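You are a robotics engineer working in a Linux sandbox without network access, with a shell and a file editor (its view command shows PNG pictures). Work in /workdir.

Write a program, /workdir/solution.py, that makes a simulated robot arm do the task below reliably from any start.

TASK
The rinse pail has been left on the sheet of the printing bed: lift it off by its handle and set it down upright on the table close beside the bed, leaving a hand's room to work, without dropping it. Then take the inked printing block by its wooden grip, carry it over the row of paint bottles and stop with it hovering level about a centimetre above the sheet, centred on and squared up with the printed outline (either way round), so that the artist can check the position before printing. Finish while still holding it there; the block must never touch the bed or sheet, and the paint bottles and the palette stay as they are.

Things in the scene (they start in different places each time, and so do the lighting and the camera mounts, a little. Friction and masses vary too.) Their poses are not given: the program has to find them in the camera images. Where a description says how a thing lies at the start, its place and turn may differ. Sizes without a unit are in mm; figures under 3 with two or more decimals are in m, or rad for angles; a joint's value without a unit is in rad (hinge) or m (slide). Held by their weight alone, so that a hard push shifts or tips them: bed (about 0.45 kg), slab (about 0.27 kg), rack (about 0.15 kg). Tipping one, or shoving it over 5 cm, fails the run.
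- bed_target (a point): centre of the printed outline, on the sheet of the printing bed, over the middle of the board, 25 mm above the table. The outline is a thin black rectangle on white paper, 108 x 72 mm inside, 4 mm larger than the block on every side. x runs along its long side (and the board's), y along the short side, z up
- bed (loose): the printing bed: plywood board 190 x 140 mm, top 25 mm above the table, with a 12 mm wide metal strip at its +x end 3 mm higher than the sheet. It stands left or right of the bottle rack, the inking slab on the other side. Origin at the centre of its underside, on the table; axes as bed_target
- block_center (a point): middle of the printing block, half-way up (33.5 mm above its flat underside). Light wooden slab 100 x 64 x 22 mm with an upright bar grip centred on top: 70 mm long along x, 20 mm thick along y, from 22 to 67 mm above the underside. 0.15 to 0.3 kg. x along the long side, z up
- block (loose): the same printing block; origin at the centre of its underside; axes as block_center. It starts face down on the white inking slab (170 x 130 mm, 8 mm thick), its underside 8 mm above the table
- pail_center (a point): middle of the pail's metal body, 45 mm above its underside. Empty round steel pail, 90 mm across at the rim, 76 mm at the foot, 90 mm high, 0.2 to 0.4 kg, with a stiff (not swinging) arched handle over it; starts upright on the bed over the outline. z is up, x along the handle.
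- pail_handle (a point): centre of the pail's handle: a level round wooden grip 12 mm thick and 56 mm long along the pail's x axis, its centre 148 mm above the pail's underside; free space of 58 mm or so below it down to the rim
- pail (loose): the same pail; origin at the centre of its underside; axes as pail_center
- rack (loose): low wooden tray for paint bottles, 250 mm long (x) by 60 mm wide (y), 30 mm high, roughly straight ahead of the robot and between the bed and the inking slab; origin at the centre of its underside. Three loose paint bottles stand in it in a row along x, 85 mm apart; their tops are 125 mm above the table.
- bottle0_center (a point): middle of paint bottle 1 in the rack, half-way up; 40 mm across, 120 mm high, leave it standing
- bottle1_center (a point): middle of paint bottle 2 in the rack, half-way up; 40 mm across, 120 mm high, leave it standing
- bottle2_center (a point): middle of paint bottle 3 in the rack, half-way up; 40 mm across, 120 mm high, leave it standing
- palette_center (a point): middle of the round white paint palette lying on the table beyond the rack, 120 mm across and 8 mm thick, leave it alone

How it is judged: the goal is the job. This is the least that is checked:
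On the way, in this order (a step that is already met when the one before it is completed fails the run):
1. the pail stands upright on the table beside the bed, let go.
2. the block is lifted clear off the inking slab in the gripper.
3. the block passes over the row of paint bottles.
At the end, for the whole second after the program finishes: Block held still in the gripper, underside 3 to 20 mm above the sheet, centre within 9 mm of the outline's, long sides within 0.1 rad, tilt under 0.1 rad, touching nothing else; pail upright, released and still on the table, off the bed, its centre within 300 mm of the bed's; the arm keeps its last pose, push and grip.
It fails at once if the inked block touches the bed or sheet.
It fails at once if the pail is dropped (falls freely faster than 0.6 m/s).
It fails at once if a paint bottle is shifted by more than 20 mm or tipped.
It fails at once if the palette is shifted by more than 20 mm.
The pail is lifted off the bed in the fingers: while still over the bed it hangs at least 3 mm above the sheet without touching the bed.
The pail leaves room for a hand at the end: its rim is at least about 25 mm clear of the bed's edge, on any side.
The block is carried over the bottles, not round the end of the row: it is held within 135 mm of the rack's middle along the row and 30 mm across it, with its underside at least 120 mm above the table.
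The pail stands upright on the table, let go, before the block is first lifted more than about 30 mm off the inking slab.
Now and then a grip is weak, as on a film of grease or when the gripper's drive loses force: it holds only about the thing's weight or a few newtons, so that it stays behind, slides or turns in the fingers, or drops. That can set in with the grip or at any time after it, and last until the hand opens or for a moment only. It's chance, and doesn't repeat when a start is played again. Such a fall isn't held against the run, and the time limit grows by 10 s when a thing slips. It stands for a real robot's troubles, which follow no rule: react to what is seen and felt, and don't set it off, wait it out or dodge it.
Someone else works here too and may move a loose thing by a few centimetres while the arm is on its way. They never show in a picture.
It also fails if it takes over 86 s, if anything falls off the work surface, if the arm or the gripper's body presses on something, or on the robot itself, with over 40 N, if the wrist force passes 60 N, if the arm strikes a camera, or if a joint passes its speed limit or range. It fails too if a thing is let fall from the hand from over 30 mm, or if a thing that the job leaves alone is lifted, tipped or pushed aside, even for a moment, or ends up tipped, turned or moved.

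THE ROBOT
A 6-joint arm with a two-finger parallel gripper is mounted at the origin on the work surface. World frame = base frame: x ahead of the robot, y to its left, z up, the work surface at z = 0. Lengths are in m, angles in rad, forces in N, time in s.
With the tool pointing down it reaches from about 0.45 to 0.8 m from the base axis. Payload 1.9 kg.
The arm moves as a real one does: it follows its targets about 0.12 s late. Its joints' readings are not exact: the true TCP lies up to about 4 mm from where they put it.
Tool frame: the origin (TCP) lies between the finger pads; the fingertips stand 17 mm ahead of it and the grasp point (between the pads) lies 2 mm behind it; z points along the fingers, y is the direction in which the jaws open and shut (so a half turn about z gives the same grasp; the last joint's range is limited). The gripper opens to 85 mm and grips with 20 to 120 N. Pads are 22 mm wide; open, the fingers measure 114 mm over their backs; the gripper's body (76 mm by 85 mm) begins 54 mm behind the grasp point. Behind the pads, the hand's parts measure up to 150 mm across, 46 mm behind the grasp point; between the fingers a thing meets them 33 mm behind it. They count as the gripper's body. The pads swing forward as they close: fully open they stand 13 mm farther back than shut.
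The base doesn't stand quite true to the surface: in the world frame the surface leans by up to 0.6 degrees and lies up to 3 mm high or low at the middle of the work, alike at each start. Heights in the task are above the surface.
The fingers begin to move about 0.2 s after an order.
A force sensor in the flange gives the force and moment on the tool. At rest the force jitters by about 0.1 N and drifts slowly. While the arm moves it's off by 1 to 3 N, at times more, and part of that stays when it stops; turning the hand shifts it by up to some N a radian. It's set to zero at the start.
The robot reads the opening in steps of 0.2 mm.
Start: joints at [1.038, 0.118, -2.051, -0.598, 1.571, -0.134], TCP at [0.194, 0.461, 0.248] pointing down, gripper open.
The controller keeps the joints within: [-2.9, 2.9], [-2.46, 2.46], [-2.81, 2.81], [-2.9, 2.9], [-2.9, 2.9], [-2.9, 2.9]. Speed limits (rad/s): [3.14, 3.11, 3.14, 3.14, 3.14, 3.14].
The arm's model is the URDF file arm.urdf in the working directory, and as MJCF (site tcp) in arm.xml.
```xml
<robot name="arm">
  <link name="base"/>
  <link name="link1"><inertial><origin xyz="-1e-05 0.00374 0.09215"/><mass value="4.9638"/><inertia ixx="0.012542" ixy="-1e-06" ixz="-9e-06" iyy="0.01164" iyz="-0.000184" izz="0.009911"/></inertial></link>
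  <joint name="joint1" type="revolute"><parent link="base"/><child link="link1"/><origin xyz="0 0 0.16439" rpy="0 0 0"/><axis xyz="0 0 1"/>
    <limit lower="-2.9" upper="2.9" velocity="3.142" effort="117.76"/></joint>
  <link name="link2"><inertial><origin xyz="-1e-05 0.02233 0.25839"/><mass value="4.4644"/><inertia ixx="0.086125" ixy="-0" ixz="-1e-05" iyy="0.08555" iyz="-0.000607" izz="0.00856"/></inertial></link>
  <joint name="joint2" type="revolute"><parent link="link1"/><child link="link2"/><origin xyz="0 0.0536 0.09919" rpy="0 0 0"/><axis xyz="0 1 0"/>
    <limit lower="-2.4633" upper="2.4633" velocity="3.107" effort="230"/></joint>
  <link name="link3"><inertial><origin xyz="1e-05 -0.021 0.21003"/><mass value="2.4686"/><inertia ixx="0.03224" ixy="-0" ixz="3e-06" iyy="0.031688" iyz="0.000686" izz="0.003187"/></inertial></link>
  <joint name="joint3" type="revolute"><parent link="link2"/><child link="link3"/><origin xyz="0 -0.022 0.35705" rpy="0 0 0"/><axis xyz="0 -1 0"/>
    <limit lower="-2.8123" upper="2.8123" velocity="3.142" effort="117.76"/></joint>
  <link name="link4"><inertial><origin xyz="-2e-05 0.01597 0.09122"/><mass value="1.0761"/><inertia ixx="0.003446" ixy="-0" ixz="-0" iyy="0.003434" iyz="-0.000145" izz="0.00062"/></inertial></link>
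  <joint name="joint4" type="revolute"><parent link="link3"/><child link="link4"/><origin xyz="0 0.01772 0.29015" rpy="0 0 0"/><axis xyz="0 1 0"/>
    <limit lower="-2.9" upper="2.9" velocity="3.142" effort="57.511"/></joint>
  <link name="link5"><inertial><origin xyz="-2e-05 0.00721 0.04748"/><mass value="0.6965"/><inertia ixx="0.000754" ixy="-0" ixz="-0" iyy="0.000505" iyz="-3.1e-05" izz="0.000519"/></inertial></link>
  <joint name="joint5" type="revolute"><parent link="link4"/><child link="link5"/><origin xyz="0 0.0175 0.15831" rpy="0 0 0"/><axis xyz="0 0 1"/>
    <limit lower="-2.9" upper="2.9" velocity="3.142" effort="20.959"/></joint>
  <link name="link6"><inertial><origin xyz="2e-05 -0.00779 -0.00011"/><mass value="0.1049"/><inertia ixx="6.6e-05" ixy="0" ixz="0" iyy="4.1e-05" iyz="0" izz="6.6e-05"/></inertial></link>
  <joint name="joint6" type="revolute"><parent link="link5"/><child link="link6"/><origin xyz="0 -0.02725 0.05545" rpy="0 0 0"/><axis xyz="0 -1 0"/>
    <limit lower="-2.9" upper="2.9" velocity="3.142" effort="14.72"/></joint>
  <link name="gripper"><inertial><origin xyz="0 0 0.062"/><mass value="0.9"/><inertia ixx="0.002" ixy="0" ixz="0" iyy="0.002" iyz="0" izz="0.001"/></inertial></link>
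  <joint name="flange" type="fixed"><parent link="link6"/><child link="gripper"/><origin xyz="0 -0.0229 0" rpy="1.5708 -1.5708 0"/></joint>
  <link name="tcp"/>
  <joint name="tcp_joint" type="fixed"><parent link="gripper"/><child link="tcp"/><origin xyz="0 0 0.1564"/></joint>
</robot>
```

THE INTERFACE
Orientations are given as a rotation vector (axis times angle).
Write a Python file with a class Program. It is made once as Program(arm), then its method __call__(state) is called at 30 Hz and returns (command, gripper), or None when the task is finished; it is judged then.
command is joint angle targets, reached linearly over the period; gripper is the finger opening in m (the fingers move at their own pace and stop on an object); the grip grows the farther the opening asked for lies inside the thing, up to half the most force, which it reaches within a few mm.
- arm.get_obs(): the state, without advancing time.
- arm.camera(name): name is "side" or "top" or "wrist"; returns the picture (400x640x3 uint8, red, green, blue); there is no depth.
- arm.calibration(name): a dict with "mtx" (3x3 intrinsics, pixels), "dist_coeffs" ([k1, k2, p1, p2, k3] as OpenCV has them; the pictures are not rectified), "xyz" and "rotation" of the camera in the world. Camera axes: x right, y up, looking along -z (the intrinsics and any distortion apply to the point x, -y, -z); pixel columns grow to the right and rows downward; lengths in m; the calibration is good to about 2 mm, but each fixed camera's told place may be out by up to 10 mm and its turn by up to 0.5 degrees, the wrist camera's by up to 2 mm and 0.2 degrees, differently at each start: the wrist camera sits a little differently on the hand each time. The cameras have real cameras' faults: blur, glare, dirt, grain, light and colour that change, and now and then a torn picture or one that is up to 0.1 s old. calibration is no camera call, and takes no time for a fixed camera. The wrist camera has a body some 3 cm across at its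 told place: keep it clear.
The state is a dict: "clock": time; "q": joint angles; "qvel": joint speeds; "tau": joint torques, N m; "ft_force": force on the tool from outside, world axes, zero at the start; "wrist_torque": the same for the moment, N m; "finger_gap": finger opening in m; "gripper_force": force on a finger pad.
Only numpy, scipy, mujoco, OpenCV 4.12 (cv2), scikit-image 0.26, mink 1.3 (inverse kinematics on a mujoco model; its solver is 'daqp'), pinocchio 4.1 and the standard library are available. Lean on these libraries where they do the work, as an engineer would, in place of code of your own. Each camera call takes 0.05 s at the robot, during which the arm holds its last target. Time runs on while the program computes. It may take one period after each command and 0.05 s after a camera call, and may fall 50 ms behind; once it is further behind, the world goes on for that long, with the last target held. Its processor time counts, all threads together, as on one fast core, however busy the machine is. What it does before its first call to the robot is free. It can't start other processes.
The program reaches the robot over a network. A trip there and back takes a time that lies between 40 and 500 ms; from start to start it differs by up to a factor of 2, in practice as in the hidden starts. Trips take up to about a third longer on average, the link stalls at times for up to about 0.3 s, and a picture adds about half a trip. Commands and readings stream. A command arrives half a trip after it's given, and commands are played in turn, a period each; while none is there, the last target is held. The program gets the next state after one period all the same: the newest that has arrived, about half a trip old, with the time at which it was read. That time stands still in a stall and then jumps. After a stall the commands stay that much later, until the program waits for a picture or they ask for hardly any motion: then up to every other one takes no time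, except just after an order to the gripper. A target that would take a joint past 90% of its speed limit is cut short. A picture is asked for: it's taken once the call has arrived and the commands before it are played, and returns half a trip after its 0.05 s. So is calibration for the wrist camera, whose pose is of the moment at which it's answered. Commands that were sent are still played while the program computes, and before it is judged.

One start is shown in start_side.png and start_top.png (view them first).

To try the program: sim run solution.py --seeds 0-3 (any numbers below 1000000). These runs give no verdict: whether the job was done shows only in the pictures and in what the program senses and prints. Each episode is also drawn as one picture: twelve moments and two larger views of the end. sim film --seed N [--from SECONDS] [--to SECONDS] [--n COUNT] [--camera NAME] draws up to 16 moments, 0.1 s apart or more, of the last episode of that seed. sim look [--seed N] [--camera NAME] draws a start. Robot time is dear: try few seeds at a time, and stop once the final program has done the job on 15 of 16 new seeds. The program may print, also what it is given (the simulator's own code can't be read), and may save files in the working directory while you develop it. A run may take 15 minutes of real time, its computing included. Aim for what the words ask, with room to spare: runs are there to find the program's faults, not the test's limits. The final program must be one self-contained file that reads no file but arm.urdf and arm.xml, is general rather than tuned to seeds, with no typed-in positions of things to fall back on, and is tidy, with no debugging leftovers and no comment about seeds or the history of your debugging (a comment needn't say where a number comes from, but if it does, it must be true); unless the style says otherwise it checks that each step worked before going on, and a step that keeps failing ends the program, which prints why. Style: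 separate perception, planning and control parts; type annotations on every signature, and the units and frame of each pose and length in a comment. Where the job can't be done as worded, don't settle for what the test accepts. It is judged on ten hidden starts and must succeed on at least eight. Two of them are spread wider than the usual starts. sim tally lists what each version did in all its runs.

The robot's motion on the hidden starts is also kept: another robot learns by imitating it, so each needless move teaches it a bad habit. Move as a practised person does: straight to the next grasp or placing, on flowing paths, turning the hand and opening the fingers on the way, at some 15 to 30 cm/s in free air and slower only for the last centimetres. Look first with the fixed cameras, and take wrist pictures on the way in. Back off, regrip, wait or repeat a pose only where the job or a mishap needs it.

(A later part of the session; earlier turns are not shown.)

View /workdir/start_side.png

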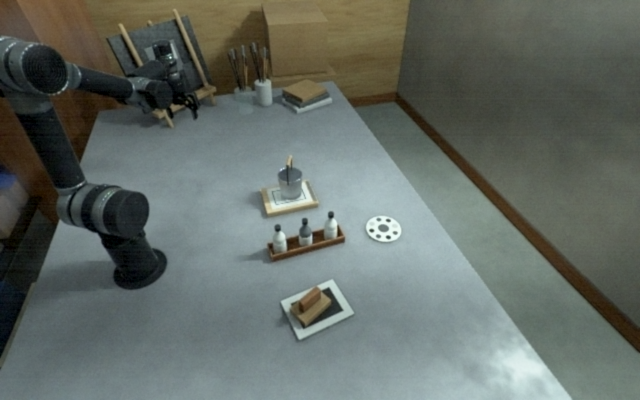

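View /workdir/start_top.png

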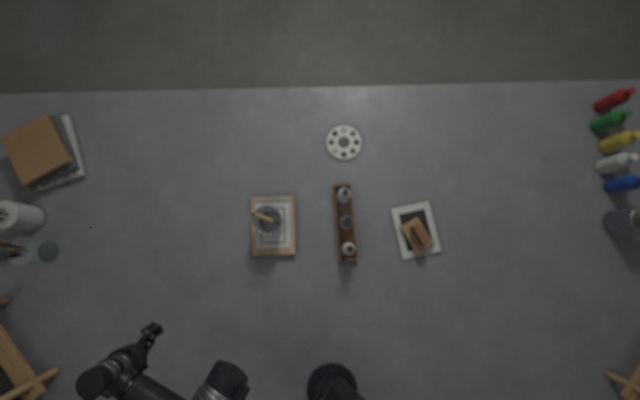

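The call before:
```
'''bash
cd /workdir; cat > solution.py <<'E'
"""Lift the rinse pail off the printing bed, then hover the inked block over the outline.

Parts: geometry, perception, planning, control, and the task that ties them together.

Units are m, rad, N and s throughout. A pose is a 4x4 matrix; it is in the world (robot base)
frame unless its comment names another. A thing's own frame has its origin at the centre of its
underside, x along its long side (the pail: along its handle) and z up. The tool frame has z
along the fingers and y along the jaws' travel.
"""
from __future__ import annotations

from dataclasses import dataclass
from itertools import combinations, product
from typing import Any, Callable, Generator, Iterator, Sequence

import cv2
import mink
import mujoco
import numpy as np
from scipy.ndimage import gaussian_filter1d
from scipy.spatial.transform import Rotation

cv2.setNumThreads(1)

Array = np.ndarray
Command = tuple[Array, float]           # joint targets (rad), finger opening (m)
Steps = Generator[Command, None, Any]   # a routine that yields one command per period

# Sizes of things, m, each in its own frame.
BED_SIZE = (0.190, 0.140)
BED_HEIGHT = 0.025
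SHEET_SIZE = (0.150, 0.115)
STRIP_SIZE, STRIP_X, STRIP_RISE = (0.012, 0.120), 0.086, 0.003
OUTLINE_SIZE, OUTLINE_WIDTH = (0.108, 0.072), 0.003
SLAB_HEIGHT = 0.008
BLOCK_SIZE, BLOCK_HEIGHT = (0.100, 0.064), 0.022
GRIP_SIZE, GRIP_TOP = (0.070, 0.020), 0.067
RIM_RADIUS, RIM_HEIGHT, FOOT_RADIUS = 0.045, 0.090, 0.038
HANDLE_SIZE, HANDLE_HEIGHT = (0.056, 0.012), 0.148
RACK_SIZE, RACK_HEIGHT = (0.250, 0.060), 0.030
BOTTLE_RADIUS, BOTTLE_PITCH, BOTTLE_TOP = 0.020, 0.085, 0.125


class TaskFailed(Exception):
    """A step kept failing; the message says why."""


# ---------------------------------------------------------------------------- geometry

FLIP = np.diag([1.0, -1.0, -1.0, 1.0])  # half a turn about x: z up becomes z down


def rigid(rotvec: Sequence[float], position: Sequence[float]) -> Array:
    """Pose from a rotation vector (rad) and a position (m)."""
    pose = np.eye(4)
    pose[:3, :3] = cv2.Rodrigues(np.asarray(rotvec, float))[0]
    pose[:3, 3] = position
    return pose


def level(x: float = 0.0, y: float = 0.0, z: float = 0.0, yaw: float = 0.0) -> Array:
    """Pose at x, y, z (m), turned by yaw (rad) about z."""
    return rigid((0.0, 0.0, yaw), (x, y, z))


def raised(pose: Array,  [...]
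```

View /workdir/pics/o2.png

```text
0 (571.0 182.0 0.0 | yaw -0.320 tilt 0.000) (561.0 182.0 25.0 | yaw -1.520 tilt 0.000) (599.2 -245.8 8.0 | yaw 0.320 tilt 0.000) 0.39
1 (513.0 -230.0 0.0 | yaw 0.240 tilt 0.000) (515.0 -238.0 25.0 | yaw 0.400 tilt 0.000) (529.0 254.2 8.0 | yaw 0.320 tilt 0.000) 0.38
2 (545.0 313.0 0.0 | yaw -0.240 tilt 0.000) (531.0 309.0 25.0 | yaw -0.400 tilt 0.000) (572.0 -143.2 8.0 | yaw -0.240 tilt 0.000) 0.38
3 (558.0 -189.0 0.0 | yaw 0.080 tilt 0.000) (546.0 -189.0 25.0 | yaw 1.280 tilt 0.000) (551.8 268.8 8.0 | yaw 0.080 tilt 0.000) 0.38
4 (611.0 229.0 0.0 | yaw -0.240 tilt 0.000) (603.0 239.0 25.0 | yaw -1.600 tilt 0.000) (580.0 -225.2 8.0 | yaw -0.240 tilt 0.000) 0.37
5 (449.0 -315.0 0.0 | yaw -0.160 tilt 0.000) (415.0 -319.0 25.0 | yaw -0.080 tilt 0.000) (515.0 169.0 8.0 | yaw -0.400 tilt 0.000) 0.37
6 (481.0 317.0 0.0 | yaw -0.080 tilt 0.000) (491.0 311.0 25.0 | yaw -0.080 tilt 0.000) (509.0 -144.2 8.0 | yaw -0.400 tilt 0.000) 0.38
7 (464.0 -129.0 0.0 | yaw -0.160 tilt 0.000) (496.0 -177.0 25.0 | yaw -0.160 tilt 0.000) (479.0 344.2 8.0 | yaw 0.240 tilt 0.000) 0.37
8 (572.0 329.0 0.0 | yaw 0.160 tilt 0.000) (584.0 337.0 25.0 | yaw -0.560 tilt 0.000) (618.0 -161.2 8.0 | yaw -0.240 tilt 0.000) 0.38
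9 (531.0 -183.0 0.0 | yaw 0.160 tilt 0.000) (537.0 -175.0 25.0 | yaw 0.160 tilt 0.000) (565.0 259.2 8.0 | yaw 0.000 tilt 0.000) 0.39
10 (515.0 196.0 0.0 | yaw -0.240 tilt 0.000) (477.0 194.0 25.0 | yaw -0.160 tilt 0.000) (494.0 -262.2 8.0 | yaw 0.320 tilt 0.000) 0.37
11 (417.0 325.0 0.0 | yaw -0.240 tilt 0.000) (391.0 331.0 25.0 | yaw -1.040 tilt 0.000) (426.0 -126.2 8.0 | yaw -0.080 tilt 0.000) 0.38
12 (625.0 -318.0 0.0 | yaw -0.240 tilt 0.000) (611.0 -322.0 25.0 | yaw 0.240 tilt 0.000) (625.0 153.2 8.0 | yaw -0.480 tilt 0.000) 0.38
13 (466.0 -308.0 0.0 | yaw -0.160 tilt 0.000) (462.0 -312.0 25.0 | yaw -0.480 tilt 0.000) (549.0 148.2 8.0 | yaw -0.080 tilt 0.000) 0.38
14 (462.0 -143.0 0.0 | yaw 0.240 tilt 0.000) (480.0 -135.0 25.0 | yaw -0.160 tilt 0.000) (480.0 310.0 8.0 | yaw 0.320 tilt 0.000) 0.37
15 (478.0 139.0 0.0 | yaw -0.240 tilt 0.000) (464.0 129.0 25.0 | yaw -1.840 tilt 0.000) (487.0 -342.2 8.0 | yaw -0.080 tilt 0.000) 0.37
      fit pail 0.82      fit bed 0.92
 0 pail (553.1 180.4 14.8 | yaw -1.546 tilt 0.001) (-7.3 8.6 -230.8 | yaw -3.075 tilt 0.001) (562.0 181.3 -5.4 | yaw -0.282 tilt 0.001) 0.05
      fit block 0.74
 0 block (593.5 -249.1 1.6 | yaw 0.388 tilt 0.004) (-3.6 -0.3 -134.8 | yaw 0.058 tilt 0.002) 0.04
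      fit block 0.75
 0 block at (594.5 -249.3 2.5 | yaw 0.392 tilt 0.003) (0.0 -1.3 -53.5 | yaw 0.003 tilt 0.003) 0.04
      fit block 0.64      fit block 0.74
 0 block held (595.4 -250.4 -0.5 | yaw 0.391 tilt 0.073) (0.3 -2.6 -56.7 | yaw 0.001 tilt 0.073) 0.02
      fit block 0.81      fit bed 0.82
 0 bed (570.3 182.6 97.8 | yaw -0.270 tilt 0.066) (0.2 -1.9 -53.5 | yaw 0.002 tilt 0.064) (560.3 180.9 -6.2 | yaw -0.280 tilt 0.001) 0.05
      fit block 0.86      fit bed 0.85
 0 bed mid (569.3 183.0 65.6 | yaw -0.266 tilt 0.057) (0.3 -2.0 -53.5 | yaw 0.004 tilt 0.059) (560.5 180.5 -5.8 | yaw -0.282 tilt 0.002) 0.05
      fit block 0.84      fit bed 0.91
 0 bed low (570.8 182.7 35.6 | yaw -0.271 tilt 0.076) (1.4 -2.0 -52.3 | yaw 0.000 tilt 0.076) (560.6 180.4 -5.7 | yaw -0.281 tilt 0.002) 0.05
      fit pail 0.75      fit bed 1.00
 1 pail (522.5 -248.7 14.2 | yaw 0.350 tilt 0.004) (0.4 -16.0 -231.4 | yaw 0.020 tilt 0.003) (521.9 -242.1 -5.1 | yaw 0.277 tilt 0.001) 0.05
      fit block 0.69
 1 block (533.2 244.4 6.0 | yaw 0.375 tilt 0.006) (1.7 -8.2 -130.3 | yaw 0.046 tilt 0.006) 0.03
      fit block 0.72
 1 block at (534.0 243.2 2.4 | yaw 0.373 tilt 0.003) (-1.5 -1.3 -53.6 | yaw 0.024 tilt 0.003) 0.03
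      fit block 0.85
 1 block held (534.3 244.8 2.3 | yaw 0.357 tilt 0.051) (-1.0 0.1 -54.0 | yaw 0.008 tilt 0.050) 0.01
      fit block 0.86      fit bed 1.00
 1 bed (513.9 -231.2 94.5 | yaw 0.236 tilt 0.043) (-1.2 -0.3 -56.5 | yaw 0.007 tilt 0.042) (522.4 -242.2 -5.8 | yaw 0.278 tilt 0.001) 0.05
      fit block 0.73      fit bed 0.94
 1 bed mid (513.7 -230.7 65.4 | yaw 0.234 tilt 0.057) (-0.9 -0.2 -53.8 | yaw 0.005 tilt 0.059) (522.4 -242.3 -5.3 | yaw 0.278 tilt 0.001) 0.05
      fit block 0.77      fit bed 0.91
 1 bed low (513.9 -230.9 30.1 | yaw 0.232 tilt 0.055) (-1.3 -0.6 -58.0 | yaw 0.003 tilt 0.055) (522.5 -242.6 -4.6 | yaw 0.280 tilt 0.006) 0.05
      fit pail 0.66      fit bed 0.84
 2 pail (516.4 304.1 15.4 | yaw -0.417 tilt 0.005) (-11.8 -10.1 -230.3 | yaw -0.047 tilt 0.006) (531.0 310.0 -7.7 | yaw -0.240 tilt 0.001) 0.05
      fit block 0.84
 2 block (558.8 -147.5 4.2 | yaw -0.181 tilt 0.005) (-13.3 -5.1 -132.0 | yaw -0.010 tilt 0.005) 0.03
      fit block 0.74
 2 block at (560.2 -147.4 3.2 | yaw -0.184 tilt 0.002) (-1.6 -0.6 -52.8 | yaw 0.006 tilt 0.002) 0.04
      fit block 0.79
 2 block held (560.3 -148.1 3.0 | yaw -0.192 tilt 0.011) (-1.7 -1.3 -53.3 | yaw -0.001 tilt 0.010) 0.01
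      fit block 0.79      fit bed 0.84
 2 bed (543.4 313.2 95.4 | yaw -0.269 tilt 0.049) (-1.7 -1.9 -55.8 | yaw 0.003 tilt 0.048) (531.3 310.7 -7.8 | yaw -0.240 tilt 0.001) 0.05
      fit block 0.79      fit bed 0.76
 2 bed mid (542.9 313.4 62.0 | yaw -0.273 tilt 0.064) (-1.2 -1.8 -56.8 | yaw -0.003 tilt 0.065) (531.6 310.4 -7.7 | yaw -0.240 tilt 0.001) 0.05
      fit block 0.74      fit bed 0.76
 2 bed low (543.1 313.1 33.1 | yaw -0.267 tilt 0.050) (-1.1 -2.2 -54.3 | yaw 0.003 tilt 0.051) (531.6 310.4 -7.3 | yaw -0.239 tilt 0.001) 0.05
```

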